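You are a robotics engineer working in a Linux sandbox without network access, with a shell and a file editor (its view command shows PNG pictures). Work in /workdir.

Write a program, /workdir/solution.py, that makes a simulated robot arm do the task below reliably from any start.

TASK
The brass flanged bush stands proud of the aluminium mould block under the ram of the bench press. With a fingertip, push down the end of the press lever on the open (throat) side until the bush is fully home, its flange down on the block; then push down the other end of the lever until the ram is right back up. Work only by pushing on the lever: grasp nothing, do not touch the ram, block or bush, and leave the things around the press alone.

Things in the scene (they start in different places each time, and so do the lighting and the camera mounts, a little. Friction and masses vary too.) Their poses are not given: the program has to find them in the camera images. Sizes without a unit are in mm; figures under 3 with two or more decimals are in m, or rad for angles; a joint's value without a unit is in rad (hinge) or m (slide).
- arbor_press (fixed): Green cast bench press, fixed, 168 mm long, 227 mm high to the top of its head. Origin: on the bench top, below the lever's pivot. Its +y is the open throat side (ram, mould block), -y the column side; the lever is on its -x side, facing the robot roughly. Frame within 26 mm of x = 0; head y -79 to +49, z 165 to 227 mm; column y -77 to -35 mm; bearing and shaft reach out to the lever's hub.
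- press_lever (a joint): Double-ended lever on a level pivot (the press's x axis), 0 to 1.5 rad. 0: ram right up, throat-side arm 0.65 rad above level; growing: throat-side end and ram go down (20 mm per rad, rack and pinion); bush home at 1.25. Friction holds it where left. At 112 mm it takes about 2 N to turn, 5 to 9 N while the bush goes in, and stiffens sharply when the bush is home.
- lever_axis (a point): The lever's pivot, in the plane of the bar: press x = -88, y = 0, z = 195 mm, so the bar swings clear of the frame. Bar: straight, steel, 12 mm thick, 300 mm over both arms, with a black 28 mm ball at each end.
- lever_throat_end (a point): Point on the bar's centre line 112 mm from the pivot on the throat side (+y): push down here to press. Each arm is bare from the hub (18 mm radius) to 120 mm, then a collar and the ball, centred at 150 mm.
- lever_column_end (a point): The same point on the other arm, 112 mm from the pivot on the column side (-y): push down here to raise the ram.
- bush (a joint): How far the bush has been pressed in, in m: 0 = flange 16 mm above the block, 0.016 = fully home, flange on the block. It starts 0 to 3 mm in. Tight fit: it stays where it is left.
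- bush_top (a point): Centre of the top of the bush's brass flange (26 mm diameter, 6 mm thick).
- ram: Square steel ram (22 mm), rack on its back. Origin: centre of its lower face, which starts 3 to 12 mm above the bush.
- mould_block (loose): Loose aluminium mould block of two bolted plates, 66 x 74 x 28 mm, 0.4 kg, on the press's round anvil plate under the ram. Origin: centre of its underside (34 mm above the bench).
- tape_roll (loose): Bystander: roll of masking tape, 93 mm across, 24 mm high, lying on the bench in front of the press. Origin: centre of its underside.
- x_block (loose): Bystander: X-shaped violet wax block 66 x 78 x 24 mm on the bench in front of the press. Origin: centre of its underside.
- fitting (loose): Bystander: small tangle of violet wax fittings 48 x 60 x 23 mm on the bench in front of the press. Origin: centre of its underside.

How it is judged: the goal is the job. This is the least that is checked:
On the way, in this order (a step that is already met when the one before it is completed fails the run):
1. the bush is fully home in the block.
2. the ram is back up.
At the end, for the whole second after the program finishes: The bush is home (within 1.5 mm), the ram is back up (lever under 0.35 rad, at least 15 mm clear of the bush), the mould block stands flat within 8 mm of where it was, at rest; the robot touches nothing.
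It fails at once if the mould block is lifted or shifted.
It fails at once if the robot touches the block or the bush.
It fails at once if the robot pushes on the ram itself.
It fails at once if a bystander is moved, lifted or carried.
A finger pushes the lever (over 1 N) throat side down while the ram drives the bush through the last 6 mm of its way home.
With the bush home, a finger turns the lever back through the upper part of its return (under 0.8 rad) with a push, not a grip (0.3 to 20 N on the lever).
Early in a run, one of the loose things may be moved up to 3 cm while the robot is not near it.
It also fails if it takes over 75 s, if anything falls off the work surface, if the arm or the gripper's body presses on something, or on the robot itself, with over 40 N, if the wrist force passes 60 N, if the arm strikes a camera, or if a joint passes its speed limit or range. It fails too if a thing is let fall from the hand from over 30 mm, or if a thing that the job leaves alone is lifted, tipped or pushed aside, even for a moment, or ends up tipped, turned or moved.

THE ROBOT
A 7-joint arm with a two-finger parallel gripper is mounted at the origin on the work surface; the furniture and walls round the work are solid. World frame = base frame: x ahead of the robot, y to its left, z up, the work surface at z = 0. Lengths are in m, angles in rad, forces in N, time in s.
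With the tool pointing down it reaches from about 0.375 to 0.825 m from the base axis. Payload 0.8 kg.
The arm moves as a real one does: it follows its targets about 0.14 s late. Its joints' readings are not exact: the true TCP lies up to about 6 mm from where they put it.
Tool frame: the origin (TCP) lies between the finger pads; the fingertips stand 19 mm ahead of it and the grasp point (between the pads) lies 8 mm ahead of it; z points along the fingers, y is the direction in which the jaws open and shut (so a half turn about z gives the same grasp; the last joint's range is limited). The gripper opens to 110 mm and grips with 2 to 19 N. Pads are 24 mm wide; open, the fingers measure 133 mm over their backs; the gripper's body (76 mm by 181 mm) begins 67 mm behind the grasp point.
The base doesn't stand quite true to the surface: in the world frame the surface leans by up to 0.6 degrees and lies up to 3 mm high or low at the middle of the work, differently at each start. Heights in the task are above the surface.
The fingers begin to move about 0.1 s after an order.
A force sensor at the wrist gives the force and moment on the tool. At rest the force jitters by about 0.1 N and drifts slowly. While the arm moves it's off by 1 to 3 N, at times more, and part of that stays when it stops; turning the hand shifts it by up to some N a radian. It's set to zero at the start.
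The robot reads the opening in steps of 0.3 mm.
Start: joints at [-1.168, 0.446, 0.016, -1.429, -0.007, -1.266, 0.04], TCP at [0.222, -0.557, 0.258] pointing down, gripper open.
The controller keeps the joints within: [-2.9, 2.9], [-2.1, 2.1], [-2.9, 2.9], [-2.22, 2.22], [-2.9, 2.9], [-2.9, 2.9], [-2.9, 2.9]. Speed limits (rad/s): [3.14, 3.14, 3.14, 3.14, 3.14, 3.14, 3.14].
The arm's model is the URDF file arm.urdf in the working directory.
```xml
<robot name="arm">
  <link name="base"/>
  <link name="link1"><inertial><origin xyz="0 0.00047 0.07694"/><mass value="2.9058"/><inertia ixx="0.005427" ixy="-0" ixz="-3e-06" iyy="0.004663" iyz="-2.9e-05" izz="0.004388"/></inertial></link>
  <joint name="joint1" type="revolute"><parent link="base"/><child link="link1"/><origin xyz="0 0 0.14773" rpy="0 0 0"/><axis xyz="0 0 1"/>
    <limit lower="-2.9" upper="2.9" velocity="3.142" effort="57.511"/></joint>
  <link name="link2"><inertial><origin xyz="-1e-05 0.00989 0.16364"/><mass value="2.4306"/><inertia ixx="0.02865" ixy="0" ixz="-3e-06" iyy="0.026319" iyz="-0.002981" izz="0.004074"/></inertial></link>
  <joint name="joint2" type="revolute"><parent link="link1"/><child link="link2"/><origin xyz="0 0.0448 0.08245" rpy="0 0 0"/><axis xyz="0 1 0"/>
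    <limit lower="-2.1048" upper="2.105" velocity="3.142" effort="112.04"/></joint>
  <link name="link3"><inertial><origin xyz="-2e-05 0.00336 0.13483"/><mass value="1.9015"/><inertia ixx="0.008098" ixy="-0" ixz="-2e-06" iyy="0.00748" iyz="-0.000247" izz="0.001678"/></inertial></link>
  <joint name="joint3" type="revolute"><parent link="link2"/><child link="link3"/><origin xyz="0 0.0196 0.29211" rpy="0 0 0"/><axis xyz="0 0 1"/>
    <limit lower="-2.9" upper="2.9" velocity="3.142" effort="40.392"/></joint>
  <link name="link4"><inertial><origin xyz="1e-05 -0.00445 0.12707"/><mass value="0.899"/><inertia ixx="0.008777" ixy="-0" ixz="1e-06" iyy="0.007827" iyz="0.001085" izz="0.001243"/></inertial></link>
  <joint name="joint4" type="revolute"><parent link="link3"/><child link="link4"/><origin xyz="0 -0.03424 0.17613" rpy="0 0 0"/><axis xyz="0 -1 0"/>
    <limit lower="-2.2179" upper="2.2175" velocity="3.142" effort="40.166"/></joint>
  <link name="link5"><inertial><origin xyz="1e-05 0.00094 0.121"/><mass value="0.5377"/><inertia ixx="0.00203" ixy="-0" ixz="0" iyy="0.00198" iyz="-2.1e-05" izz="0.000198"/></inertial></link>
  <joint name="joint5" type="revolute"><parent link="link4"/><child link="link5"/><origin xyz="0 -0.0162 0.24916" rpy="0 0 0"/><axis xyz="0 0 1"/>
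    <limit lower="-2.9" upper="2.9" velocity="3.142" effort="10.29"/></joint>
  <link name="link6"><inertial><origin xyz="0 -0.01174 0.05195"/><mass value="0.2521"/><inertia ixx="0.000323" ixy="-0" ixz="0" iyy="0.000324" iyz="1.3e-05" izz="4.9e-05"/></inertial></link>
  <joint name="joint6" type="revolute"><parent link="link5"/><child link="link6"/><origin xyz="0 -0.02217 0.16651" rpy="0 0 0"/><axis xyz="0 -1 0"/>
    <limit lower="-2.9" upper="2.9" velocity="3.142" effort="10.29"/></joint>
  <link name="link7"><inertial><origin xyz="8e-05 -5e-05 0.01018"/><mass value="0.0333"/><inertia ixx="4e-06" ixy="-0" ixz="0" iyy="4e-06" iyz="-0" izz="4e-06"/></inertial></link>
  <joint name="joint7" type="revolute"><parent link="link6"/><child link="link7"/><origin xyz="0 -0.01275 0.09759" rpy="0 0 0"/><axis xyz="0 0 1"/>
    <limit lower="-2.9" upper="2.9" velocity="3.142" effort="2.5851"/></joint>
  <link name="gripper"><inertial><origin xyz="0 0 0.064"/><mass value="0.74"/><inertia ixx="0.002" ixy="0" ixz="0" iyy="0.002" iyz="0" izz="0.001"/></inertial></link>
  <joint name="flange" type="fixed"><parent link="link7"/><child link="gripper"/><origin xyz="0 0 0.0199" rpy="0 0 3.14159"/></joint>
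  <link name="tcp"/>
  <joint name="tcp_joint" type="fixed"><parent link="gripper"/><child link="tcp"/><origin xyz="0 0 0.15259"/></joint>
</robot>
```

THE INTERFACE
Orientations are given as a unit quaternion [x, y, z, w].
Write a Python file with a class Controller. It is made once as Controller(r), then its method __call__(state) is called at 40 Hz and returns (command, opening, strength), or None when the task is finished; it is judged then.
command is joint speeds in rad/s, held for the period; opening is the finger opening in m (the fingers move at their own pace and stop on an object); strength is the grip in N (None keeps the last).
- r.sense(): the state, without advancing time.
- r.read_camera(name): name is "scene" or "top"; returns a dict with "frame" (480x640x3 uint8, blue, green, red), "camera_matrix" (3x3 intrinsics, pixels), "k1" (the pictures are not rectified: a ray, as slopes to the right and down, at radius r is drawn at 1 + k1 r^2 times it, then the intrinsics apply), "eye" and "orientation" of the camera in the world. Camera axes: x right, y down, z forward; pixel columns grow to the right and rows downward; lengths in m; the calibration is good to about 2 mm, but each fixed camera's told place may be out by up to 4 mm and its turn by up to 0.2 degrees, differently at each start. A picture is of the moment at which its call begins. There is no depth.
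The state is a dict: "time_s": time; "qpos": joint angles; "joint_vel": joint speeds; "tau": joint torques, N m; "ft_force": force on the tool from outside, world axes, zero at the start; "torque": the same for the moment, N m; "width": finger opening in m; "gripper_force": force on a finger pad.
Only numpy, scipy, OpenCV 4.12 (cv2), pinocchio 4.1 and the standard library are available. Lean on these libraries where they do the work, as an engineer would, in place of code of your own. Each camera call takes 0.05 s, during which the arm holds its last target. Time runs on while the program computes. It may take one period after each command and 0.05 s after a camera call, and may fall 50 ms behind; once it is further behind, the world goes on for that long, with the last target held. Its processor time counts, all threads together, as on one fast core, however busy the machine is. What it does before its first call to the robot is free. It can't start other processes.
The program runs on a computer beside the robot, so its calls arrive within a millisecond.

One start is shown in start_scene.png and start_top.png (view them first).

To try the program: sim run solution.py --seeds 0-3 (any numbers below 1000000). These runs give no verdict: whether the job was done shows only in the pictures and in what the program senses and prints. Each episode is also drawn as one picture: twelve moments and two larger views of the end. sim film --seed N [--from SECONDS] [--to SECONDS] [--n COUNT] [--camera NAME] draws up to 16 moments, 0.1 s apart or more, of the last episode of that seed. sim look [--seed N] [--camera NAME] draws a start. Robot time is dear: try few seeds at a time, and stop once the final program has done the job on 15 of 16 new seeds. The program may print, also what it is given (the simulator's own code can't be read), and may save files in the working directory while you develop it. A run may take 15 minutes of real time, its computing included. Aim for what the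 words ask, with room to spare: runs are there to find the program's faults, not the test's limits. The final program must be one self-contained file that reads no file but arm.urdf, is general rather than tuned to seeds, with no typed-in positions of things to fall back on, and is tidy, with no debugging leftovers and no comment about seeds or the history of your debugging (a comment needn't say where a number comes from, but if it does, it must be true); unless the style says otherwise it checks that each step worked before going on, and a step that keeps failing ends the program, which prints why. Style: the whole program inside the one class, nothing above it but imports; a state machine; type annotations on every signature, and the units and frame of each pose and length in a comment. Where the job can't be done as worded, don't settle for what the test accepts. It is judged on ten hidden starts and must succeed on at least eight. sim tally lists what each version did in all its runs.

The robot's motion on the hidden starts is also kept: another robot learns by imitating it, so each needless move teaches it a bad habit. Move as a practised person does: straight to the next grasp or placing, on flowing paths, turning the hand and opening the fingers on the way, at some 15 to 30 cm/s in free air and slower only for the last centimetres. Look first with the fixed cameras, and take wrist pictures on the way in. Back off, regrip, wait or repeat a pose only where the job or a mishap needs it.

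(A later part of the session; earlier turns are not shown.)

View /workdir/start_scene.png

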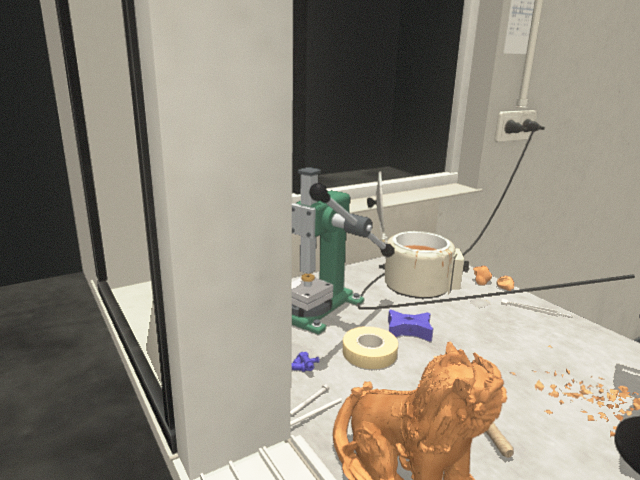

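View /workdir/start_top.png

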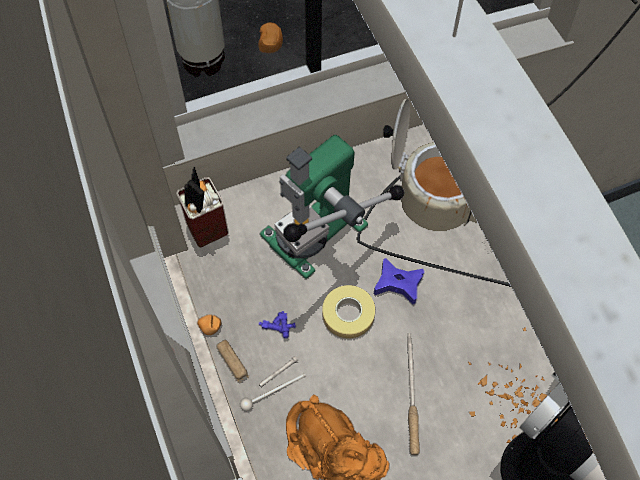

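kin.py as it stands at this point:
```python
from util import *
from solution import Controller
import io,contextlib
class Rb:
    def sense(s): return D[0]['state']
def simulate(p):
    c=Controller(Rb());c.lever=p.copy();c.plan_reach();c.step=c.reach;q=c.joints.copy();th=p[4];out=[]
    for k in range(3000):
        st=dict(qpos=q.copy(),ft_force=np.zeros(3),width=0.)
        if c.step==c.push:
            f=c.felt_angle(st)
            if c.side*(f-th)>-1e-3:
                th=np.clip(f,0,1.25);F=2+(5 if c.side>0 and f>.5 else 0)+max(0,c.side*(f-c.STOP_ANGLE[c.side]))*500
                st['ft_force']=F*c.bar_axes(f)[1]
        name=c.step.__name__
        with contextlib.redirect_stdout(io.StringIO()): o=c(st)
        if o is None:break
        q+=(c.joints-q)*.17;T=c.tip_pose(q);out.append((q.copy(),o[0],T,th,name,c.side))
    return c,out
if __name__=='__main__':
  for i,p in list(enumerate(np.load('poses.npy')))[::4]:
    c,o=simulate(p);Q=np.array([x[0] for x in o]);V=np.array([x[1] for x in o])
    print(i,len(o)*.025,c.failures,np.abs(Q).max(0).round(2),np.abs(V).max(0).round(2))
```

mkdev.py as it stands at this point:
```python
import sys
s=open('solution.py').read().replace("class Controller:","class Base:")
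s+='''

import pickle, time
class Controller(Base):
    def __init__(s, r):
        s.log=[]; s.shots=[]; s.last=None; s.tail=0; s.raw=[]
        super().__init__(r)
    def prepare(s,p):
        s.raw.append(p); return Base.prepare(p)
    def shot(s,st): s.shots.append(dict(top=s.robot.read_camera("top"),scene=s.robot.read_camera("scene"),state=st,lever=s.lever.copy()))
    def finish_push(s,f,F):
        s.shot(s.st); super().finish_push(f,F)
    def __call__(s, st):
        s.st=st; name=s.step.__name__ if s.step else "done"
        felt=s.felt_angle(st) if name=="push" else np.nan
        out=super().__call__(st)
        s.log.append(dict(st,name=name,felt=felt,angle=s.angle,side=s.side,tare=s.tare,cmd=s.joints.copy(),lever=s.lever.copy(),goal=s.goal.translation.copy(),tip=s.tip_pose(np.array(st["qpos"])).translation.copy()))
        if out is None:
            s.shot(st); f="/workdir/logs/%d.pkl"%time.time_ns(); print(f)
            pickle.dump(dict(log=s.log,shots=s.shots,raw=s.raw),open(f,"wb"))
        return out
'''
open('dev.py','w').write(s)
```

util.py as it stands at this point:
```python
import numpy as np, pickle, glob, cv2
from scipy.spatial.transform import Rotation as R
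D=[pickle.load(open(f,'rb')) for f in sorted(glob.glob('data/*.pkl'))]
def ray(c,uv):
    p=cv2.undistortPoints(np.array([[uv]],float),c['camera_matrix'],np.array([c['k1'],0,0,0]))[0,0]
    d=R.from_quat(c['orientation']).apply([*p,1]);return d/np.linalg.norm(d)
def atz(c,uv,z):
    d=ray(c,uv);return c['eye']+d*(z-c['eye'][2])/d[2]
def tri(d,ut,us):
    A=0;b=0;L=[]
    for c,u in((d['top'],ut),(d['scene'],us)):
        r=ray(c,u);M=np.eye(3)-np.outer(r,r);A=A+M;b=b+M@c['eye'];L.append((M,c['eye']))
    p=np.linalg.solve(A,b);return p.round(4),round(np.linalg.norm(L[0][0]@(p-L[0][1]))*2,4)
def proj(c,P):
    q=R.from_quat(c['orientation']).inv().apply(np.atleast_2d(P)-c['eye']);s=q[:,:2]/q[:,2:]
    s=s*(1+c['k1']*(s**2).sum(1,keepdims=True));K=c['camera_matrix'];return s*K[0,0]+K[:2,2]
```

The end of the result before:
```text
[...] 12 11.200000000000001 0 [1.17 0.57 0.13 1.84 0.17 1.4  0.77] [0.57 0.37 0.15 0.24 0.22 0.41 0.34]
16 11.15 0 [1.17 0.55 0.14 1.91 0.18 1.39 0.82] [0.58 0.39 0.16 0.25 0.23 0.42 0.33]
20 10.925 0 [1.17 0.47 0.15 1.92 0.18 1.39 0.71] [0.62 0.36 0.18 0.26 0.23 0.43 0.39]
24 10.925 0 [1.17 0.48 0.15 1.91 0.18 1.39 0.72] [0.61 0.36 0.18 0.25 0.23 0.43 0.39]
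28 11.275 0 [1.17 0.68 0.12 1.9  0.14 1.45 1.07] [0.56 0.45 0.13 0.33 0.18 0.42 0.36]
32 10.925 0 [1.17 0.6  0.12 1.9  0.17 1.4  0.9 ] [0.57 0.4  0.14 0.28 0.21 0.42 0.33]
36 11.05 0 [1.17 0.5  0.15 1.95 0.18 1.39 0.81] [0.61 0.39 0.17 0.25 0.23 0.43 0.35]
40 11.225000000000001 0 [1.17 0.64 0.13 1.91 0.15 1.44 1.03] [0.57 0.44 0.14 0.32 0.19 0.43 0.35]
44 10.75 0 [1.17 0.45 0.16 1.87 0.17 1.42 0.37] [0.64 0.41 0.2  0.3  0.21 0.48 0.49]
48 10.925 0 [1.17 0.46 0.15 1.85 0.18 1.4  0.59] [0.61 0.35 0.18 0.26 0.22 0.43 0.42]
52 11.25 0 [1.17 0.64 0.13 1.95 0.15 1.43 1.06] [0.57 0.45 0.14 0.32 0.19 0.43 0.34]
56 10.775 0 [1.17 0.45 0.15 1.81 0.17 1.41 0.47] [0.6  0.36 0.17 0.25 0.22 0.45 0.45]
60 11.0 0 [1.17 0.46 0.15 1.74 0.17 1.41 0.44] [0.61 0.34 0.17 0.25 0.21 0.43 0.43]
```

```bash
cd /workdir; cat > clr.py <<'E'
from kin import *
def box(T,P,c,h):
    L=(P-T.translation)@T.rotation-c;d=np.abs(L)-h;return np.linalg.norm(np.maximum(d,0),axis=1)+np.minimum(d.max(1),0)
a=np.linspace(0,6.28,40)[:,None]
lid=np.array([.598,.018,.186])+.07*(np.cos(a)*[.87,-.5,0]+np.sin(a)*[0,0,1])
post=np.array([[.605,y,z] for z in np.arange(.1,.5,.02) for y in (.435,.45,.465,.48)])
wall=np.array([[x,.48,z] for z in np.arange(.1,.5,.02) for x in np.arange(.3,.6,.01)])
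res=[]
for i,p in enumerate(np.load('poses.npy')):
    c,o=simulate(p);r={}
    for q,v,T,th,name,side in o[::2]:
        x,y,al=c.lever_axes(np.append(p[:4],th));z=np.array([0,0,1.])
        obs=dict(bar=(p[:3]+np.linspace(-.12,.12,49)[:,None]*al,.006),ball=(p[:3]+np.array([[-.15],[.15]])*al,.014),hub=(p[:3]+np.linspace(-.02,.06,9)[:,None]*x,.018),ram=(p[:3]+.088*x+.027*y+np.array([[.04],[.08]])*z,.018),lid=(lid,.004),post=(post,0),wall=(wall,0))
        for k,(P,rad) in obs.items():
            r['B'+k]=min(r.get('B'+k,1),box(T,P,[0,0,-.108],[.038,.0905,.03]).min()-rad)
            if k in('ball','hub','ram','lid'): r['F'+k]=min(r.get('F'+k,1),box(T,P,[0,0,-.04],[.012,.011,.04]).min()-rad)
    res.append(list(r.values()))
res=np.array(res)*1000
for k,col in zip(r,res.T): j=np.argsort(col)[:6];print(k,col[j].round(),j)
E
python clr.py; python mkdev.py; sim run dev.py --seeds 3
```

```text
Bbar [26. 26. 26. 26. 26. 26.] [44 35 17  9 26 37]
Bball [49. 49. 49. 49. 49. 49.] [ 9 29  5 31 55 22]
Fball [19. 19. 19. 19. 19. 19.] [29  9  5 55 31 22]
Bhub [16. 16. 16. 16. 16. 16.] [44 35 17 43  9 41]
Fhub [25. 25. 25. 25. 25. 25.] [17 35  9 44  1 22]
Bram [31. 31. 31. 31. 31. 31.] [44 35 17 43 56 50]
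Fram [45. 47. 49. 49. 49. 50.] [11 21  4 28 15 40]
Blid [-28. -27. -24. -18. -17. -12.] [41 50 14 31 35  9]
Flid [ 6. 10. 12. 15. 19. 19.] [46 43 14 17 56  9]
Bpost [ 0. 10. 14. 14. 15. 15.] [28 15  4 52 40 23]
Bwall [-4.  1.  3.  4.  6.  6.] [19 28 15  7 54 53]
seed 3: ran (12.76 s, 0.16 s of it while the program computed)
  peaks (forces smoothed over 0.04 s; joint_speed as a share of its limit): {'wrist_N': 24.65, 'joint_speed': 0.2}
  printed:
    lever found: pivot [0.452 0.186 0.192] m, yaw 0.07 rad, angle 0.22 rad
    bush home: 19 N at 1.21 rad
    ram up: 14 N at -0.02 rad
    /workdir/logs/1799217982553003175.pkl
seed 3 drawn, picture: /workdir/pics/film_5_3.png
1 run
```

View /workdir/pics/film_5_3.png

```bash
cd /workdir; cat > show.py <<'E'
from util import *
import sys
L=pickle.load(open(sys.argv[1] if len(sys.argv)>1 else sorted(glob.glob('logs/*'))[-1],'rb'))
for k,l in enumerate(L['log']):
    if k%(3 if l['name']=='push' else 8):continue
    Rz=R.from_euler('z',-l['lever'][3])
    print('%.2f'%l['time_s'],l['name'],'%.3f %.3f'%(l['angle'],l['felt']),Rz.apply(l['ft_force']).round(1),Rz.apply(l['torque']).round(2),(Rz.apply(l['tip']-l['lever'][:3])*1000).round(1),(Rz.apply(l['tip']-l['goal'])*1000).round(1),round(l['width'],4))
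cv2.imwrite('z.png',np.vstack([np.hstack([cv2.resize(s[n]['frame'][y:y+240,x:x+300],None,fx=2,fy=2,interpolation=cv2.INTER_CUBIC) for s in L['shots']]) for n,x,y in(('top',190,110),('scene',220,80))]))
E
python show.py
```

View /workdir/z.png

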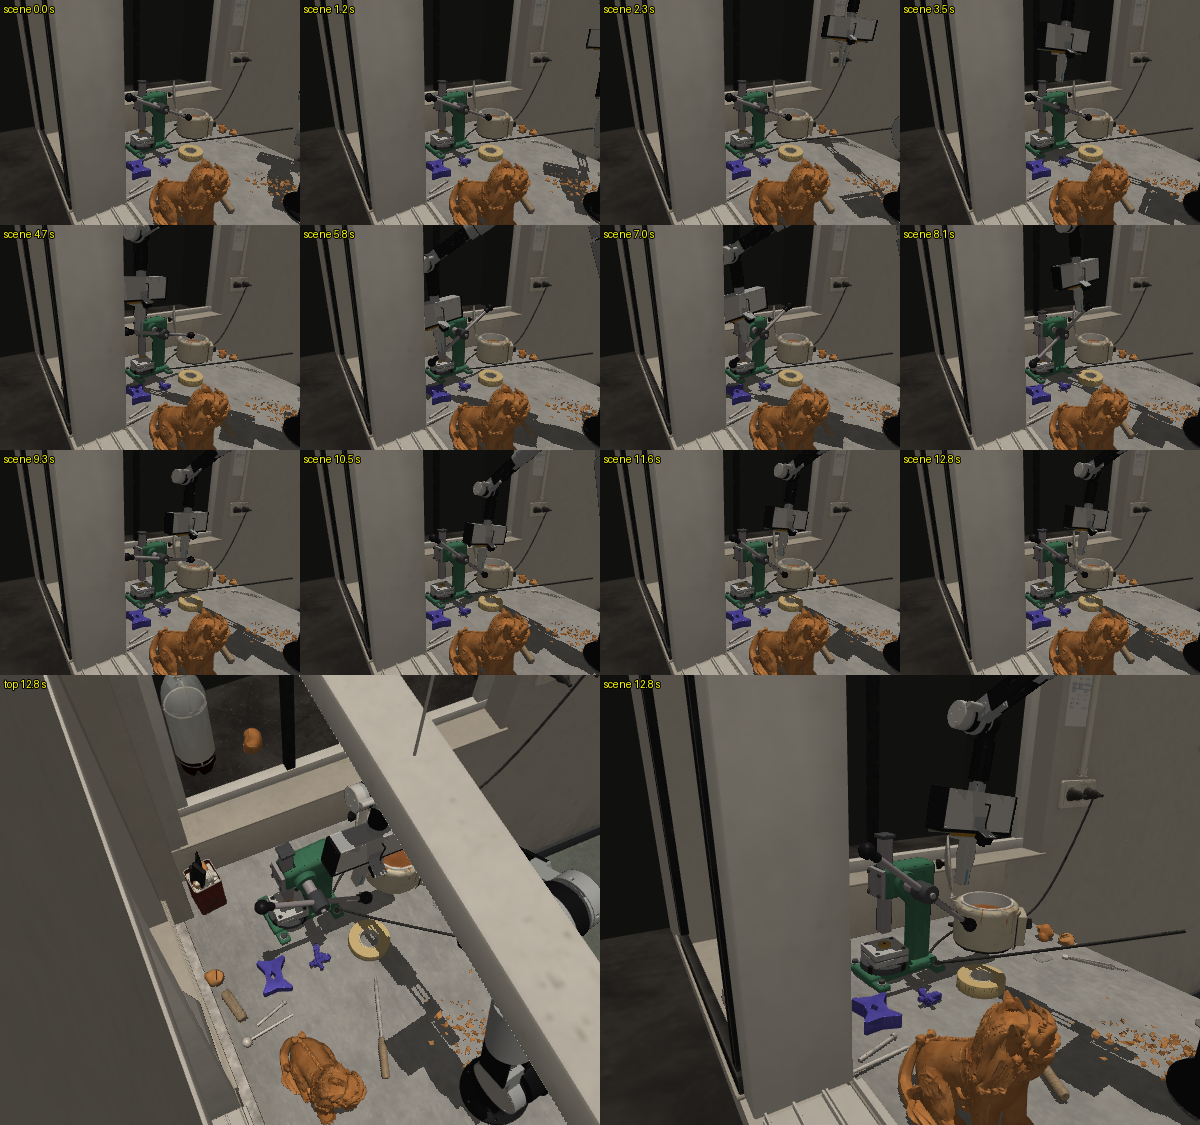

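```text
0.00 look 0.000 nan [0. 0. 0.] [-0. -0. -0.] [-284.3 -724.    45.6] [0. 0. 0.] 0.1099
0.46 reach 0.000 nan [-0.5 -0.6 -0.6] [-0.01 -0.    0.  ] [-283.2 -723.5   45.6] [-6.  -7.3 -5.7] 0.101
0.66 reach 0.000 nan [-0.3 -0.1  0.2] [-0.03  0.03 -0.01] [-272.4 -714.6   56.8] [-15.4 -23.7 -10.1] 0.0734
0.86 reach 0.000 nan [ 0.5  1.4 -0.4] [-0.02  0.   -0.  ] [-251.  -683.1   73.4] [-22.5 -36.  -13.1] 0.0451
1.06 reach 0.000 nan [ 0.2  0.7 -1.4] [-0.   -0.01 -0.  ] [-224.3 -638.9   92.6] [-22.6 -40.7  -9.7] 0.0167
1.26 reach 0.000 nan [-0.3 -1.2 -0.1] [-0.    0.   -0.01] [-197.6 -589.5  107.5] [-20.3 -42.5  -6.7] 0.0005
1.46 reach 0.000 nan [ 1.4 -0.1  0.1] [-0.    0.   -0.01] [-173.5 -538.   118.9] [-18.5 -43.6  -4.4] 0.0005
1.66 reach 0.000 nan [-0.9  0.7  0.5] [-0.01 -0.    0.  ] [-151.3 -485.1  127.3] [-17.  -44.5  -2.6] 0.0005
1.86 reach 0.000 nan [-0.4 -1.2  0.4] [-0.01  0.01  0.  ] [-130.7 -431.3  133.3] [-15.6 -45.1  -1. ] 0.0005
2.06 reach 0.000 nan [-2.3  0.5  0.5] [-0.02  0.   -0.  ] [-111.5 -376.8  137.3] [-14.4 -45.6   0.5] 0.0005
2.26 reach 0.000 nan [ 0.8  0.3 -0.5] [-0.03  0.01 -0.01] [ -93.5 -321.8  139.5] [-13.4 -46.    1.8] 0.0005
2.46 reach 0.000 nan [-1.8  0.2  1.6] [-0.04  0.02 -0.01] [ -77.  -266.2  139.8] [-12.8 -46.2   3.2] 0.0005
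2.66 reach 0.000 nan [ 0.4  0.5 -1.6] [-0.04  0.02  0.  ] [ -61.7 -210.5  139.4] [-12.5 -46.4   5.5] 0.0005
2.86 reach 0.000 nan [-0.8 -0.4 -0.2] [-0.04  0.01 -0.  ] [ -50.  -154.6  134. ] [-14.7 -46.5   5. ] 0.0005
3.06 reach 0.000 nan [-2.1 -1.  -0.1] [-0.05  0.01 -0.  ] [-36.1 -99.3 128.6] [-13.7 -47.2   7.1] 0.0005
3.26 reach 0.000 nan [-0.5  0.2  0.1] [-0.06  0.01  0.  ] [-23.3 -42.5 120.7] [-12.5 -46.   10.5] 0.0005
3.46 reach 0.000 nan [-2.1  0.7 -0.2] [-0.03  0.   -0.  ] [-12.5  15.  108.1] [-10.2 -38.3  16.3] 0.0005
3.66 reach 0.000 nan [-0.9  0.4  0.2] [-0.02 -0.01  0.  ] [-5.7 59.5 88.9] [ -5.7 -17.8  17.6] 0.0005
3.78 push 0.068 -0.070 [-0.9  0.5  0.2] [-0.03  0.   -0.  ] [-3.9 74.1 77. ] [-3.9 -7.8 12.3] 0.0005
3.86 push 0.097 -0.007 [-1.6  1.  -0.5] [-0.03  0.01  0.01] [-2.7 78.6 72. ] [-2.7 -5.2  9.8] 0.0005
3.93 push 0.126 0.039 [-1.   0.6  0.5] [-0.05  0.01 -0.  ] [-2.2 81.3 67.7] [-2.2 -4.4  8. ] 0.0005
4.01 push 0.155 0.080 [-1.3 -0.3  0.1] [-0.06  0.02  0.  ] [-2.2 83.4 63.7] [-2.2 -4.   6.7] 0.0005
4.08 push 0.183 0.113 [-1.5  0.3  0.1] [-0.04  0.01  0.  ] [-1.5 85.1 60.6] [-1.5 -3.9  6.3] 0.0005
4.16 push 0.212 0.142 [-0.8  0.2 -0.2] [-0.04  0.    0.  ] [-0.8 87.  58. ] [-0.8 -3.7  6.3] 0.0005
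4.23 push 0.241 0.171 [-0.8  0.3 -0.2] [-0.05  0.01 -0.  ] [-0.3 88.8 55.3] [-0.3 -3.4  6.4] 0.0005
4.31 push 0.270 0.201 [-1.1 -0.1  0.1] [-0.03  0.01 -0.01] [-0.1 90.4 52.6] [-0.1 -3.1  6.5] 0.0005
4.38 push 0.304 0.228 [-2.4 -0.4  1.3] [-0.11  0.18  0.03] [ 0.1 91.8 50. ] [ 0.1 -3.4  7.3] 0.0005
4.46 push 0.355 0.255 [-3.1 -0.7  2.1] [-0.15  0.29  0.04] [ 0.2 93.2 47.2] [ 0.2 -4.   9.7] 0.0005
4.53 push 0.418 0.288 [-3.6 -0.7  1.4] [-0.24  0.37  0.05] [ 0.5 95.  43.8] [ 0.5 -4.6 12.8] 0.0005
4.61 push 0.483 0.333 [-3.  -1.3  1.7] [-0.28  0.37  0.04] [ 1.3 97.2 39.3] [ 1.3 -4.2 15.2] 0.0005
4.68 push 0.548 0.386 [-2.8 -1.7  1.9] [-0.3   0.33  0.04] [ 2.3 99.8 33.8] [ 2.3 -3.  16.7] 0.0005
4.76 push 0.613 0.445 [-2.8 -1.2  1.7] [-0.34  0.33  0.04] [  2.9 102.1  27.6] [ 2.9 -1.6 17.5] 0.0005
4.83 push 0.678 0.499 [-5.2 -2.   8. ] [-0.47  0.78  0.06] [  3.  103.3  21.7] [ 3.  -0.8 18.5] 0.0005
4.91 push 0.743 0.565 [-5.1 -1.7  8.5] [-0.49  0.76  0.05] [  3.1 104.3  15.2] [ 3.1  0.2 18.3] 0.0005
4.98 push 0.808 0.632 [-5.  -2.3  9.3] [-0.5   0.75  0.03] [  3.2 105.    8.5] [ 3.2  1.2 18.1] 0.0005
5.06 push 0.873 0.695 [-4.7 -2.6 10.8] [-0.59  0.8  -0.01] [  3.4 105.2   2.3] [ 3.4  2.2 18.2] 0.0005
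5.13 push 0.938 0.758 [-4.4 -2.4 10.8] [-0.6   0.81 -0.03] [  3.4 105.   -4. ] [ 3.4  3.2 18.3] 0.0005
5.21 push 1.002 0.821 [-5.4 -2.7 11. ] [-0.6   0.79 -0.04] [  3.5 104.5 -10.3] [ 3.5  4.2 18.2] 0.0005
5.28 push 1.064 0.885 [-5.  -2.3 10.7] [-0.61  0.79 -0.05] [  3.6 103.5 -16.5] [ 3.6  5.  17.8] 0.0005
5.36 push 1.111 0.948 [-4.2 -1.9 12.2] [-0.63  0.76 -0.05] [  3.7 102.1 -22.7] [ 3.7  5.2 16. ] 0.0005
5.43 push 1.145 1.006 [-4.4 -1.7 12.3] [-0.65  0.72 -0.06] [  3.8 100.5 -28.3] [ 3.8  4.9 13.5] 0.0005
5.51 push 1.169 1.053 [-4.6 -2.1 11.3] [-0.67  0.71 -0.07] [  3.8  98.9 -32.7] [ 3.8  4.3 11.3] 0.0005
5.58 push 1.187 1.088 [-4.3 -1.9 11.9] [-0.68  0.7  -0.07] [  3.9  97.6 -36.1] [3.9 3.7 9.6] 0.0005
5.66 push 1.201 1.115 [-4.6 -1.9 12.3] [-0.68  0.72 -0.08] [  3.9  96.5 -38.5] [3.9 3.2 8.3] 0.0005
5.73 push 1.214 1.134 [-4.9 -1.5 12.5] [-0.62  0.74 -0.08] [  4.   95.7 -40.2] [4.  3.  7.7] 0.0005
5.81 push 1.227 1.150 [-4.9 -1.1 12. ] [-0.54  0.77 -0.1 ] [  4.   95.  -41.6] [4.  2.9 7.5] 0.0005
5.88 push 1.240 1.164 [-5.4 -0.1 11.8] [-0.47  0.81 -0.1 ] [  4.   94.4 -42.8] [4.  2.9 7.4] 0.0005
5.96 push 1.253 1.177 [-5.1 -0.4 11.8] [-0.42  0.82 -0.12] [  4.   93.7 -44. ] [4.  2.8 7.4] 0.0005
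6.03 push 1.266 1.191 [-5.4 -0.1 11.9] [-0.37  0.84 -0.12] [  4.1  93.1 -45.2] [4.1 2.8 7.4] 0.0005
6.11 push 1.278 1.199 [-6.7  0.8 16. ] [-0.34  1.15 -0.18] [  4.1  92.7 -45.8] [4.1 3.1 7.8] 0.0005
6.18 push 1.287 1.203 [-7.9  1.1 18.4] [-0.34  1.41 -0.23] [  4.1  92.5 -46.2] [4.1 3.3 8.1] 0.0005
6.26 push 1.291 1.208 [-9.1  2.1 20.6] [-0.33  1.62 -0.27] [  4.2  92.3 -46.6] [4.2 3.3 8.1] 0.0005
6.33 push 1.292 1.210 [-9.9  2.2 21.7] [-0.28  1.78 -0.3 ] [  4.2  92.1 -46.8] [4.2 3.2 8. ] 0.0005
6.56 reach 1.292 nan [-10.1   1.5  22.8] [-0.45  1.83 -0.3 ] [  4.2  92.1 -46.9] [4.2 3.3 4.9] 0.0005
6.76 reach 1.292 nan [2.8 6.  2.7] [ 0.97 -0.65  0.09] [  3.6  92.2 -45.7] [  3.6   9.5 -16.5] 0.0005
6.96 reach 1.292 nan [-1.1  1.2 -0.7] [ 0.13  0.01 -0.  ] [ -2.2  78.1 -25.1] [ -2.2  19.8 -35.9] 0.0005
7.16 reach 1.292 nan [-1.6  0.1 -1.2] [ 0.13  0.02 -0.  ] [-1.9 52.6 16.5] [ -1.9  33.3 -36.3] 0.0005
7.36 reach 1.292 nan [-1.5  0.2 -0. ] [ 0.12  0.01 -0.  ] [-1.  12.5 56.9] [ -1.   36.1 -26.6] 0.0005
7.56 reach 1.292 nan [-0.8 -0.7 -0.3] [ 0.09  0.02 -0.01] [ -0.1 -27.8  82.8] [-0.1 26.1 -6.5] 0.0005
7.76 reach 1.410 nan [-1.8 -0.1 -0. ] [ 0.1   0.01 -0.  ] [  2.3 -55.2  87.4] [ 2.3 13.4  8.5] 0.0005
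7.78 push 1.400 1.534 [-2.1 -0.8  0.1] [ 0.1   0.01 -0.  ] [  2.  -57.9  86.1] [ 2.  11.4  7.9] 0.0005
7.86 push 1.372 1.458 [-2.  -0.7 -0.3] [ 0.11  0.01 -0.01] [  1.1 -64.9  82. ] [1.1 6.7 6. ] 0.0005
7.93 push 1.343 1.401 [-1.9  0.3  0. ] [ 0.09  0.01 -0.  ] [  0.9 -70.5  79.1] [0.9 3.4 5.3] 0.0005
8.01 push 1.314 1.368 [-1.4 -0.  -0.2] [ 0.11  0.01 -0.01] [  0.9 -73.6  76.9] [0.9 2.5 5.3] 0.0005
8.08 push 1.285 1.343 [-1.   0.4 -0.2] [ 0.11  0.01 -0.01] [  0.8 -75.2  74.7] [0.8 3.  5.5] 0.0005
8.16 push 1.256 1.319 [-1.7  0.2  0.1] [0.16 0.02 0.  ] [  0.7 -76.8  72.4] [0.7 3.4 5.6] 0.0005
8.23 push 1.216 1.301 [-2.8  1.7  3.2] [ 0.2   0.24 -0.05] [  0.8 -78.   70.7] [0.8 4.9 7.3] 0.0005
8.31 push 1.161 1.275 [-2.9  1.5  3.6] [ 0.18  0.28 -0.05] [  0.8 -79.8  68.3] [0.8 6.7 9.9] 0.0005
8.38 push 1.096 1.235 [-2.9  1.1  4.2] [ 0.22  0.25 -0.05] [  0.9 -82.4  64.7] [ 0.9  7.8 12.3] 0.0005
8.46 push 1.031 1.184 [-1.8  2.4  2.9] [ 0.39  0.15 -0.03] [  0.9 -85.5  59.9] [ 0.9  8.1 13.8] 0.0005
8.53 push 0.966 1.130 [-1.1  3.1  1.9] [ 0.64 -0.01 -0.02] [  0.9 -88.6  54.8] [ 0.9  7.9 15.2] 0.0005
8.61 push 0.901 1.074 [-0.7  4.5  2. ] [ 0.83 -0.08 -0.02] [  0.9 -91.3  49.3] [ 0.9  7.6 16.3] 0.0005
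8.68 push 0.836 1.008 [-0.2  4.8  2.5] [ 0.94 -0.14 -0.01] [  1.  -94.1  42.8] [ 1.   6.8 16.6] 0.0005
8.76 push 0.771 0.937 [-0.5  4.8  2.2] [ 0.84 -0.15 -0.01] [  1.  -97.   35.7] [ 1.   5.5 16.5] 0.0005
8.83 push 0.706 0.866 [-1.   4.8  2.8] [ 0.78 -0.15 -0.01] [  0.9 -99.7  28.4] [ 0.9  3.8 16.2] 0.0005
8.91 push 0.641 0.796 [-0.1  3.5  2.4] [ 0.71 -0.17 -0.01] [   0.9 -101.8   21.1] [ 0.9  2.2 15.9] 0.0005
8.98 push 0.576 0.724 [1.1 2.9 2.9] [ 0.67 -0.19 -0.02] [   0.8 -103.3   13.9] [ 0.8  0.9 15.1] 0.0005
9.06 push 0.512 0.653 [0.4 4.3 3.4] [ 0.73 -0.21 -0.04] [   0.8 -104.     6.9] [ 0.8 -0.1 14.6] 0.0005
9.13 push 0.447 0.587 [0.1 3.8 3.2] [ 0.73 -0.23 -0.04] [   0.9 -104.2    0.4] [ 0.9 -0.9 14.4] 0.0005
9.21 push 0.382 0.522 [0.2 3.9 4.6] [ 0.73 -0.26 -0.04] [   1.  -103.9   -6. ] [ 1.  -1.7 14.3] 0.0005
9.28 push 0.317 0.457 [0.1 3.4 4.8] [ 0.7  -0.29 -0.05] [   1.1 -103.3  -12.4] [ 1.1 -2.5 14.2] 0.0005
9.36 push 0.252 0.392 [-0.1  3.   5.2] [ 0.64 -0.32 -0.06] [   1.  -102.5  -18.8] [ 1.  -3.5 14. ] 0.0005
9.43 push 0.189 0.327 [-0.1  2.7  5. ] [ 0.59 -0.35 -0.06] [   1.  -101.3  -25.1] [ 1.  -4.4 13.5] 0.0005
9.51 push 0.142 0.263 [1.5 1.8 5.2] [ 0.5  -0.38 -0.06] [  0.9 -99.7 -31.3] [ 0.9 -4.6 11.7] 0.0005
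9.58 push 0.107 0.205 [0.6 1.1 5.2] [ 0.35 -0.38 -0.06] [  0.7 -98.2 -37. ] [ 0.7 -4.5  9.1] 0.0005
9.66 push 0.082 0.158 [0.6 1.1 4.5] [ 0.28 -0.39 -0.07] [  0.5 -96.6 -41.6] [ 0.5 -4.1  6.7] 0.0005
9.73 push 0.064 0.122 [1.1 0.5 4.5] [ 0.22 -0.41 -0.08] [  0.5 -95.2 -45. ] [ 0.5 -3.5  5. ] 0.0005
9.81 push 0.050 0.096 [1.1 0.5 4.1] [ 0.13 -0.42 -0.08] [  0.5 -93.9 -47.3] [ 0.5 -2.9  3.8] 0.0005
9.88 push 0.037 0.077 [ 1.3 -0.1  4.1] [ 0.05 -0.44 -0.08] [  0.5 -93.  -49.1] [ 0.5 -2.6  3.2] 0.0005
9.96 push 0.024 0.061 [ 1.1 -0.6  3.6] [-0.03 -0.46 -0.08] [  0.6 -92.2 -50.4] [ 0.6 -2.5  3. ] 0.0005
10.03 push 0.011 0.048 [ 1.1 -0.4  3.3] [-0.12 -0.46 -0.09] [  0.6 -91.5 -51.6] [ 0.6 -2.4  2.9] 0.0005
10.11 push -0.002 0.034 [ 1.3 -0.9  3.1] [-0.2  -0.5  -0.08] [  0.6 -90.7 -52.7] [ 0.6 -2.4  2.9] 0.0005
10.18 push -0.015 0.021 [ 1.4 -1.4  3. ] [-0.26 -0.51 -0.09] [  0.6 -90.  -53.9] [ 0.6 -2.3  2.8] 0.0005
10.26 push -0.028 0.007 [ 1.7 -2.2  3.2] [-0.31 -0.53 -0.09] [  0.6 -89.3 -55. ] [ 0.6 -2.3  2.8] 0.0005
10.33 push -0.041 -0.006 [ 1.5 -2.2  2.8] [-0.36 -0.55 -0.1 ] [  0.6 -88.6 -56.1] [ 0.6 -2.3  2.8] 0.0005
10.41 push -0.054 -0.019 [ 1.6 -2.2  2.3] [-0.39 -0.56 -0.1 ] [  0.6 -87.8 -57.2] [ 0.6 -2.3  2.8] 0.0005
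10.48 push -0.054 -0.024 [-0.3 -5.  10.1] [-0.66 -0.2  -0.02] [  0.9 -87.6 -57.6] [ 0.9 -2.1  2.4] 0.0005
10.56 push -0.048 -0.025 [-1.5 -6.2 12.5] [-0.84  0.09  0.04] [  0.9 -87.6 -57.7] [ 0.9 -1.7  1.7] 0.0005
10.86 leave -0.048 nan [ 0.1 -6.7 11.7] [-0.96 -0.18 -0.01] [  0.9 -87.6 -57.7] [ 0.9 -1.7 -6.9] 0.0005
11.06 leave -0.048 nan [-2.3  0.8 -0.5] [-0.09  0.04  0.01] [ -7.  -85.9 -51.4] [ -7.   -0.  -30.5] 0.0005
11.26 leave -0.048 nan [-1.3  0.4  0. ] [-0.05  0.   -0.  ] [ -4.9 -83.9 -21.4] [ -4.9   2.  -20.4] 0.0005
```

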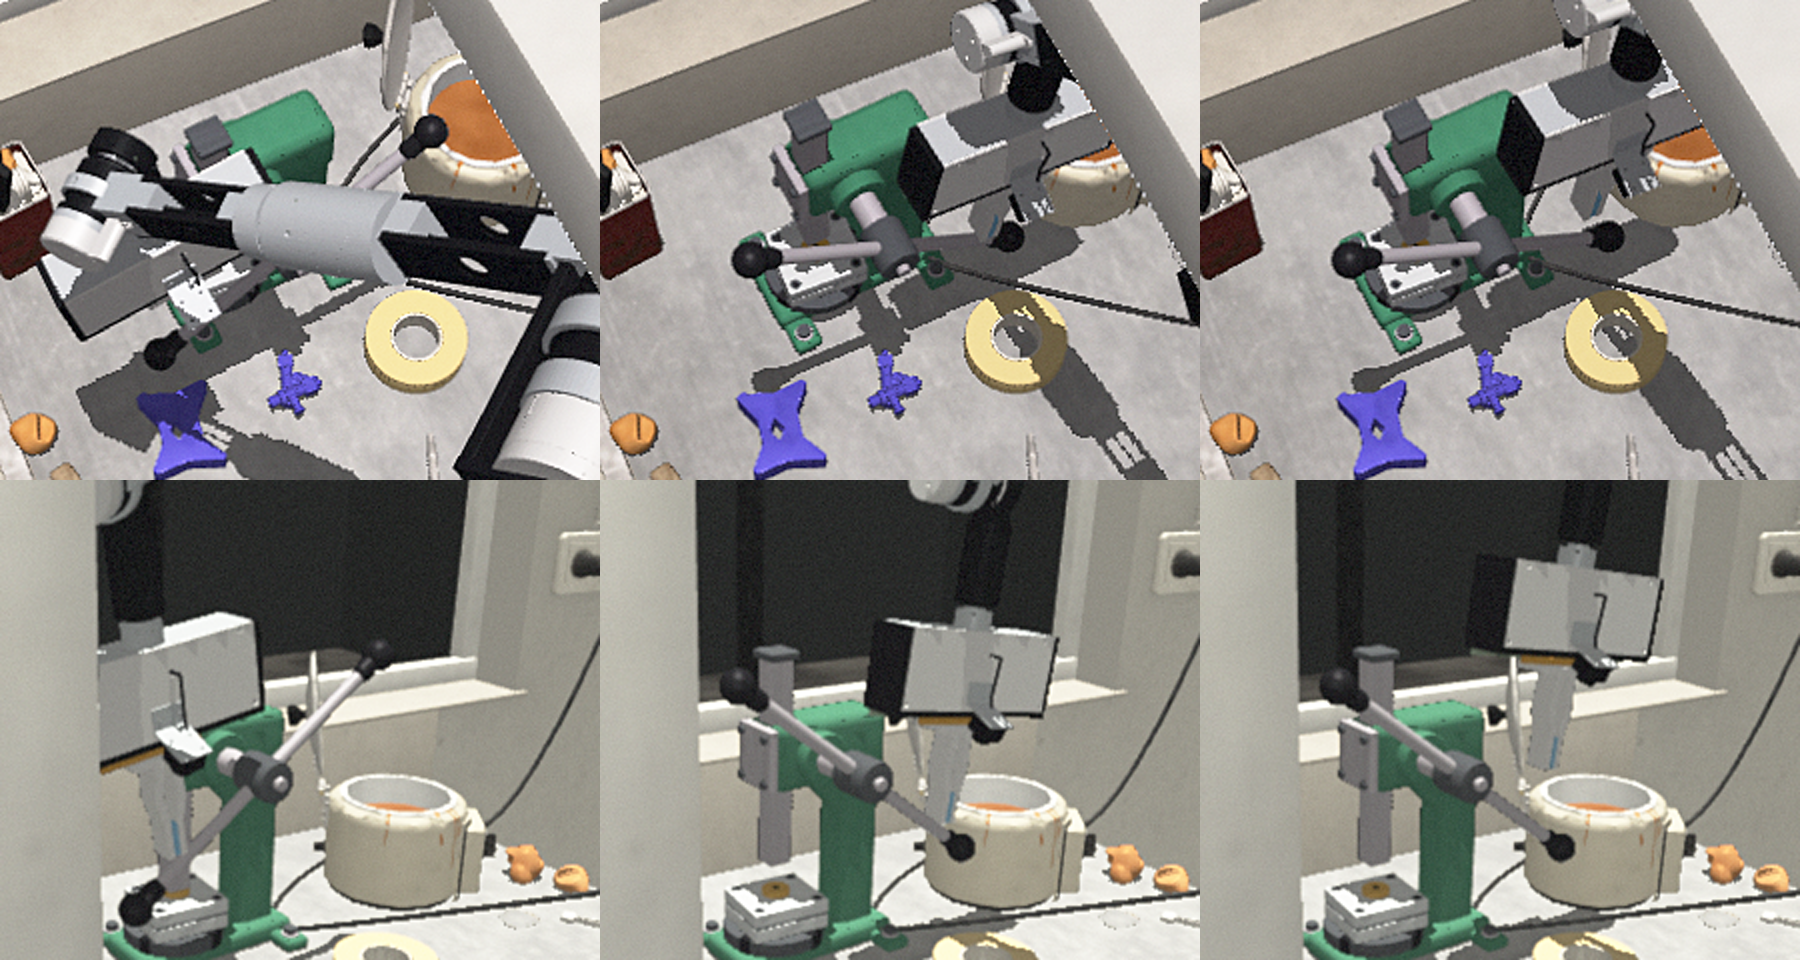

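```bash
cd /workdir; cat > ov.py <<'E'
from kin import *
import itertools
L=pickle.load(open(sorted(glob.glob('logs/*'))[-1],'rb'));c=Controller(Rb())
def crop(v,cen,w,k,lines):
    u=(proj(v,cen)[0]-w/2).astype(int);im=cv2.resize(v['frame'][u[1]:u[1]+w,u[0]:u[0]+w],None,fx=k,fy=k,interpolation=cv2.INTER_CUBIC)
    for P in lines: cv2.polylines(im,[((proj(v,P)-u+.5)*k).astype(np.int32)],False,(0,0,255),1)
    return im
a=np.linspace(0,6.28,40)[:,None];C=np.array([.598,.018,.186])
lid=C+.07*(np.cos(a)*[.87,-.5,0]+np.sin(a)*[0,0,1])
r1=[crop(D[2]['top'],C,120,5,[lid]),crop(D[2]['scene'],C,120,5,[lid]),crop(D[3]['top'],C,120,5,[lid])]
r2=[]
for s,n in((L['shots'][2],'top'),(L['shots'][2],'scene'),(L['shots'][0],'scene')):
    T=c.tip_pose(s['state']['qpos']);sq=np.array([[1,1],[1,-1],[-1,-1],[-1,1],[1,1]])
    ls=[T.translation+np.c_[sq*h,np.full(5,z)]@T.rotation.T for h,z in(((.012,.007),0),((.038,.0905),-.078),((.038,.0905),-.15))]
    r2.append(crop(s[n],T.translation+[0,0,.06],150,4,ls))
cv2.imwrite('z.png',np.vstack([np.hstack(r1),np.hstack(r2)]))
for side in(1,-1):
    A=[];b=[]
    ls=[l for l in L['log'] if l['name']=='push' and l['side']==side][-40:]
    for l in ls:
        Rm=c.tip_pose(l['qpos']).rotation;F=l['ft_force']@Rm;A.append(np.c_[np.cross(np.eye(3),F).T,np.eye(3)]);b.append(l['torque']@Rm)
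    print(np.linalg.lstsq(np.vstack(A),np.hstack(b),rcond=None)[0].round(4))
E
python ov.py
```

View /workdir/z.png

```text
[-2.520e-02  2.000e-04  1.554e-01 -1.701e-01  2.608e-01  6.590e-02]
[-0.0062 -0.0027  0.1887 -0.0497  0.278   0.0168]
```

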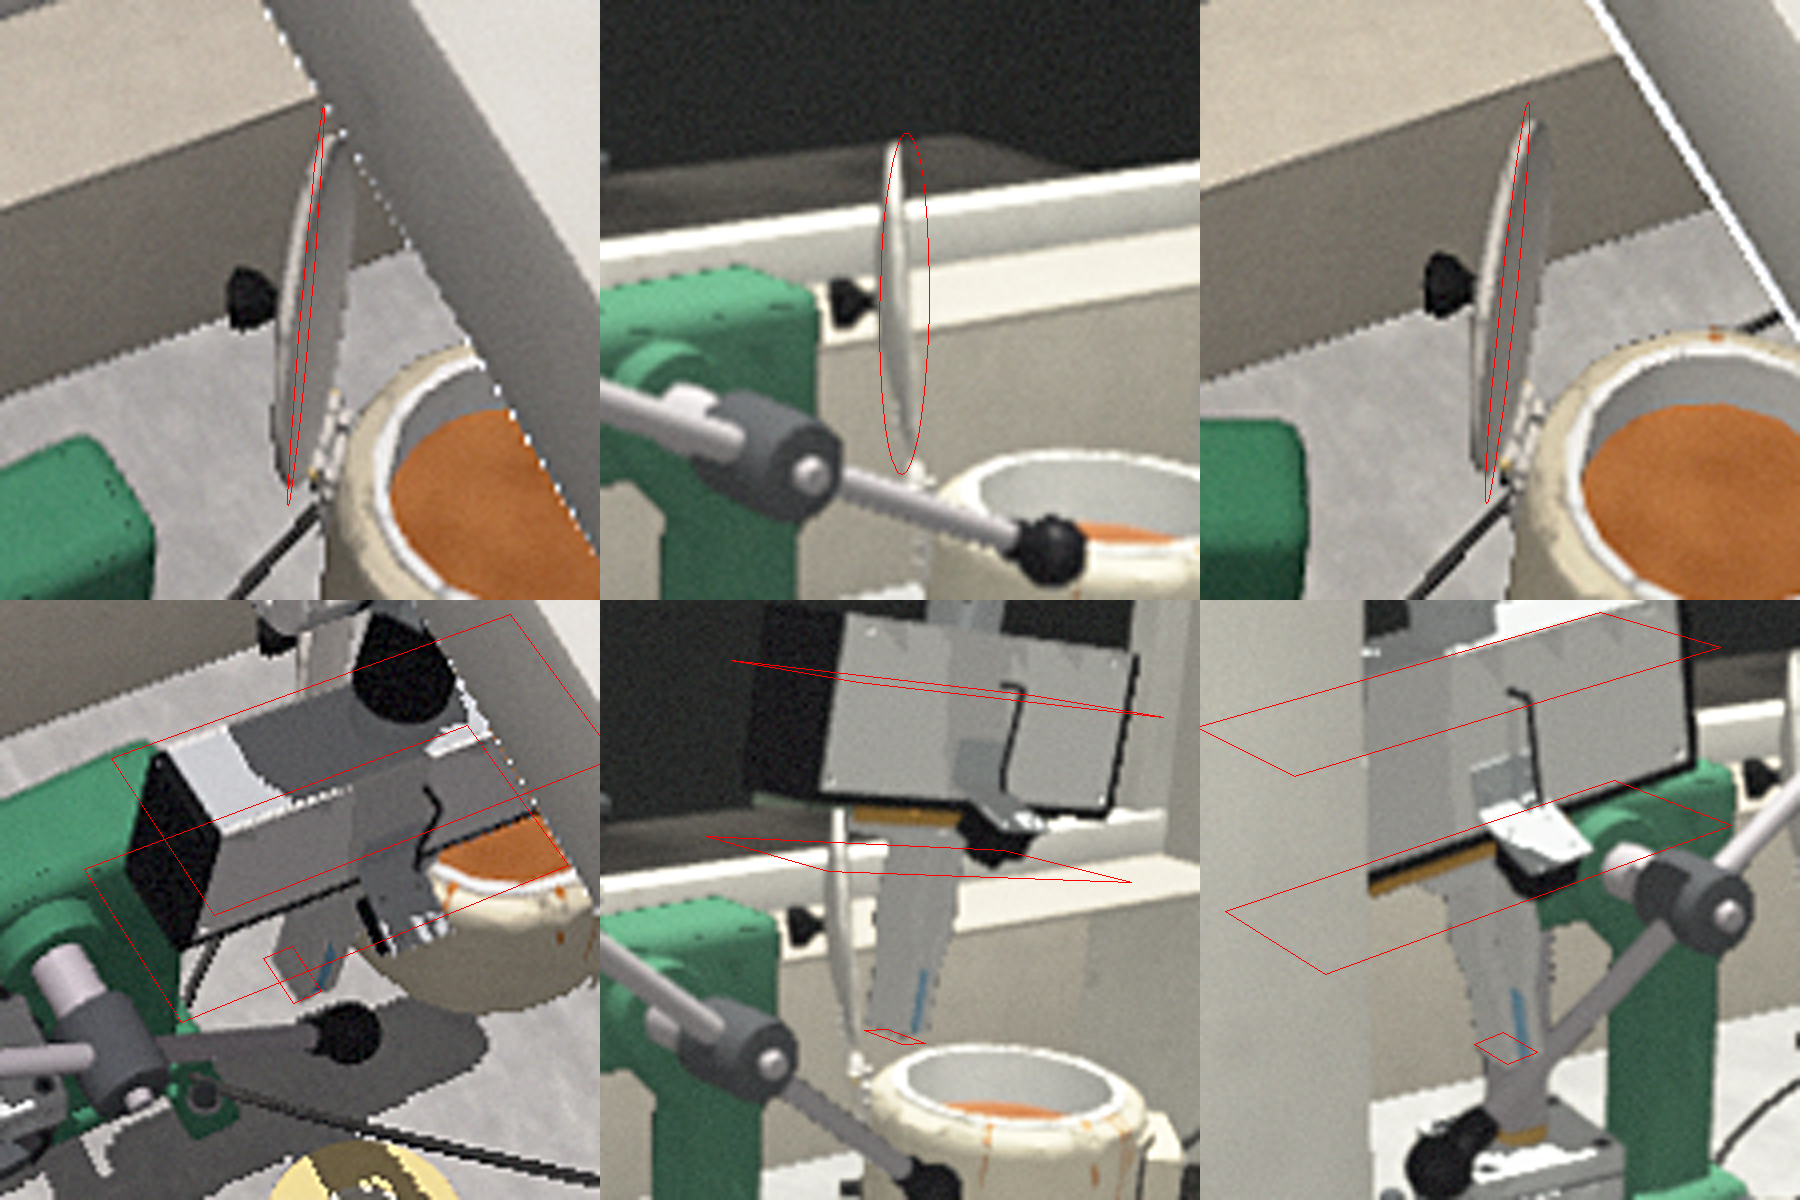

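```bash
cd /workdir; cat > opt.py <<'E'
from util import *
import itertools
P=np.load('poses0.npy');a=np.linspace(0,6.28,60)[:,None];z=np.array([0,0,1.])
lid=np.vstack([np.array([.598,.02,.186])+.065*(np.cos(a)*[.82,-.57,0]+np.sin(a)*z),[[.609,.04,.195]]])
post=np.array([[.605,y,z] for z in np.arange(.1,.5,.01) for y in (.435,.45,.465,.48)])
wall=np.array([[x,.48,z] for z in np.arange(.1,.5,.02) for x in np.arange(.3,.6,.01)])
tof=lambda X:np.array([R.from_euler('z',-p[3]).apply(X-p[:3]) for p in P])
lid,post,wall=tof(lid),tof(post),tof(wall)
def box(t,M,X,c,h):
    d=np.abs((X-t)@M-c)-h;return np.linalg.norm(np.maximum(d,0),axis=-1)+np.minimum(d.max(-1),0)
B=[([0,0,-.128],[.038,.0905,.05]),([0,0,-.137],[.029,.084,.042])]
for side in(-1,1):
 for r,k,lean in itertools.product((.088,.096,.104),(.1,.15,.22),(0,.15,.25) if side<0 else (0,.1)):
  o=[]
  for c,h in B:
    res={}
    for rise in np.linspace(-.6,.65,6):
        al=np.array([0,np.cos(rise),np.sin(rise)]);n=np.array([0,-al[2],al[1]]);t=side*r*al+(.006+.007*abs(np.sin((1-k)*rise)))*n
        M=R.from_euler('XYX',[k*rise,-lean,np.pi]).as_matrix()
        for nm,X,rad in [('bar',np.linspace(-.12,.12,49)[:,None]*al,.006),('hub',np.linspace(-.02,.06,9)[:,None]*[1,0,0],.018)]+([('lid',lid,.003)] if side<0 else [('post',post,0),('wall',wall,0)]):
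            res[nm]=min(res.get(nm,999),round(1000*(box(t,M,X,c,h).min()-rad)))
    o.append(res)
  print(side,r,k,lean,o)
E
python opt.py
```

```text
-1 0.088 0.1 0 [{'bar': 19, 'hub': 20, 'lid': -10}, {'bar': 37, 'hub': 37, 'lid': 4}]
-1 0.088 0.1 0.15 [{'bar': 19, 'hub': 17, 'lid': -2}, {'bar': 37, 'hub': 34, 'lid': 11}]
-1 0.088 0.1 0.25 [{'bar': 20, 'hub': 16, 'lid': -2}, {'bar': 38, 'hub': 33, 'lid': 12}]
-1 0.088 0.15 0 [{'bar': 23, 'hub': 22, 'lid': -11}, {'bar': 40, 'hub': 39, 'lid': 2}]
-1 0.088 0.15 0.15 [{'bar': 23, 'hub': 19, 'lid': -4}, {'bar': 41, 'hub': 36, 'lid': 7}]
-1 0.088 0.15 0.25 [{'bar': 24, 'hub': 18, 'lid': -4}, {'bar': 42, 'hub': 35, 'lid': 8}]
-1 0.088 0.22 0 [{'bar': 28, 'hub': 25, 'lid': -11}, {'bar': 46, 'hub': 42, 'lid': 1}]
-1 0.088 0.22 0.15 [{'bar': 28, 'hub': 23, 'lid': -8}, {'bar': 46, 'hub': 40, 'lid': 1}]
-1 0.088 0.22 0.25 [{'bar': 29, 'hub': 22, 'lid': -8}, {'bar': 47, 'hub': 39, 'lid': 2}]
-1 0.096 0.1 0 [{'bar': 19, 'hub': 15, 'lid': -11}, {'bar': 37, 'hub': 32, 'lid': 1}]
-1 0.096 0.1 0.15 [{'bar': 20, 'hub': 13, 'lid': -8}, {'bar': 37, 'hub': 30, 'lid': 3}]
-1 0.096 0.1 0.25 [{'bar': 20, 'hub': 12, 'lid': -8}, {'bar': 38, 'hub': 29, 'lid': 5}]
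-1 0.096 0.15 0 [{'bar': 23, 'hub': 18, 'lid': -11}, {'bar': 40, 'hub': 35, 'lid': -2}]
-1 0.096 0.15 0.15 [{'bar': 23, 'hub': 15, 'lid': -11}, {'bar': 41, 'hub': 32, 'lid': -1}]
-1 0.096 0.15 0.25 [{'bar': 24, 'hub': 14, 'lid': -11}, {'bar': 42, 'hub': 31, 'lid': 1}]
-1 0.096 0.22 0 [{'bar': 28, 'hub': 22, 'lid': -15}, {'bar': 46, 'hub': 39, 'lid': -6}]
-1 0.096 0.22 0.15 [{'bar': 28, 'hub': 19, 'lid': -15}, {'bar': 46, 'hub': 36, 'lid': -5}]
-1 0.096 0.22 0.25 [{'bar': 29, 'hub': 18, 'lid': -15}, {'bar': 47, 'hub': 35, 'lid': -3}]
-1 0.104 0.1 0 [{'bar': 19, 'hub': 11, 'lid': -15}, {'bar': 37, 'hub': 29, 'lid': -4}]
-1 0.104 0.1 0.15 [{'bar': 19, 'hub': 8, 'lid': -14}, {'bar': 37, 'hub': 26, 'lid': -3}]
-1 0.104 0.1 0.25 [{'bar': 20, 'hub': 7, 'lid': -13}, {'bar': 38, 'hub': 25, 'lid': -2}]
-1 0.104 0.15 0 [{'bar': 23, 'hub': 14, 'lid': -18}, {'bar': 41, 'hub': 32, 'lid': -7}]
-1 0.104 0.15 0.15 [{'bar': 23, 'hub': 11, 'lid': -17}, {'bar': 41, 'hub': 29, 'lid': -5}]
-1 0.104 0.15 0.25 [{'bar': 24, 'hub': 10, 'lid': -15}, {'bar': 42, 'hub': 28, 'lid': -3}]
-1 0.104 0.22 0 [{'bar': 28, 'hub': 18, 'lid': -21}, {'bar': 46, 'hub': 36, 'lid': -10}]
-1 0.104 0.22 0.15 [{'bar': 28, 'hub': 16, 'lid': -20}, {'bar': 46, 'hub': 34, 'lid': -10}]
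-1 0.104 0.22 0.25 [{'bar': 29, 'hub': 14, 'lid': -18}, {'bar': 47, 'hub': 32, 'lid': -6}]
1 0.088 0.1 0 [{'bar': 24, 'hub': 23, 'post': 5, 'wall': 11}, {'bar': 42, 'hub': 40, 'post': 14, 'wall': 21}]
1 0.088 0.1 0.1 [{'bar': 24, 'hub': 21, 'post': 13, 'wall': 5}, {'bar': 42, 'hub': 38, 'post': 24, 'wall': 14}]
1 0.088 0.15 0 [{'bar': 27, 'hub': 25, 'post': 5, 'wall': 8}, {'bar': 45, 'hub': 42, 'post': 14, 'wall': 18}]
1 0.088 0.15 0.1 [{'bar': 28, 'hub': 23, 'post': 13, 'wall': 4}, {'bar': 46, 'hub': 40, 'post': 24, 'wall': 11}]
1 0.088 0.22 0 [{'bar': 32, 'hub': 28, 'post': 2, 'wall': 4}, {'bar': 50, 'hub': 45, 'post': 11, 'wall': 12}]
1 0.088 0.22 0.1 [{'bar': 32, 'hub': 27, 'post': 12, 'wall': 0}, {'bar': 50, 'hub': 44, 'post': 23, 'wall': 8}]
1 0.096 0.1 0 [{'bar': 24, 'hub': 19, 'post': 3, 'wall': 4}, {'bar': 42, 'hub': 36, 'post': 12, 'wall': 13}]
1 0.096 0.1 0.1 [{'bar': 24, 'hub': 17, 'post': 9, 'wall': 0}, {'bar': 42, 'hub': 34, 'post': 21, 'wall': 7}]
1 0.096 0.15 0 [{'bar': 27, 'hub': 21, 'post': 0, 'wall': 2}, {'bar': 45, 'hub': 39, 'post': 10, 'wall': 10}]
1 0.096 0.15 0.1 [{'bar': 28, 'hub': 20, 'post': 8, 'wall': -2}, {'bar': 46, 'hub': 37, 'post': 21, 'wall': 5}]
1 0.096 0.22 0 [{'bar': 32, 'hub': 25, 'post': -1, 'wall': 0}, {'bar': 50, 'hub': 42, 'post': 8, 'wall': 6}]
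1 0.096 0.22 0.1 [{'bar': 32, 'hub': 23, 'post': 8, 'wall': -6}, {'bar': 50, 'hub': 40, 'post': 19, 'wall': 3}]
1 0.104 0.1 0 [{'bar': 24, 'hub': 15, 'post': -1, 'wall': -1}, {'bar': 42, 'hub': 33, 'post': 8, 'wall': 6}]
1 0.104 0.1 0.1 [{'bar': 24, 'hub': 13, 'post': 7, 'wall': -5}, {'bar': 42, 'hub': 31, 'post': 18, 'wall': 2}]
1 0.104 0.15 0 [{'bar': 27, 'hub': 18, 'post': -1, 'wall': -3}, {'bar': 45, 'hub': 36, 'post': 8, 'wall': 3}]
1 0.104 0.15 0.1 [{'bar': 28, 'hub': 16, 'post': 7, 'wall': -7}, {'bar': 46, 'hub': 34, 'post': 18, 'wall': 0}]
1 0.104 0.22 0 [{'bar': 32, 'hub': 22, 'post': -1, 'wall': -7}, {'bar': 50, 'hub': 40, 'post': 8, 'wall': 1}]
1 0.104 0.22 0.1 [{'bar': 32, 'hub': 20, 'post': 7, 'wall': -10}, {'bar': 50, 'hub': 38, 'post': 18, 'wall': -4}]
```

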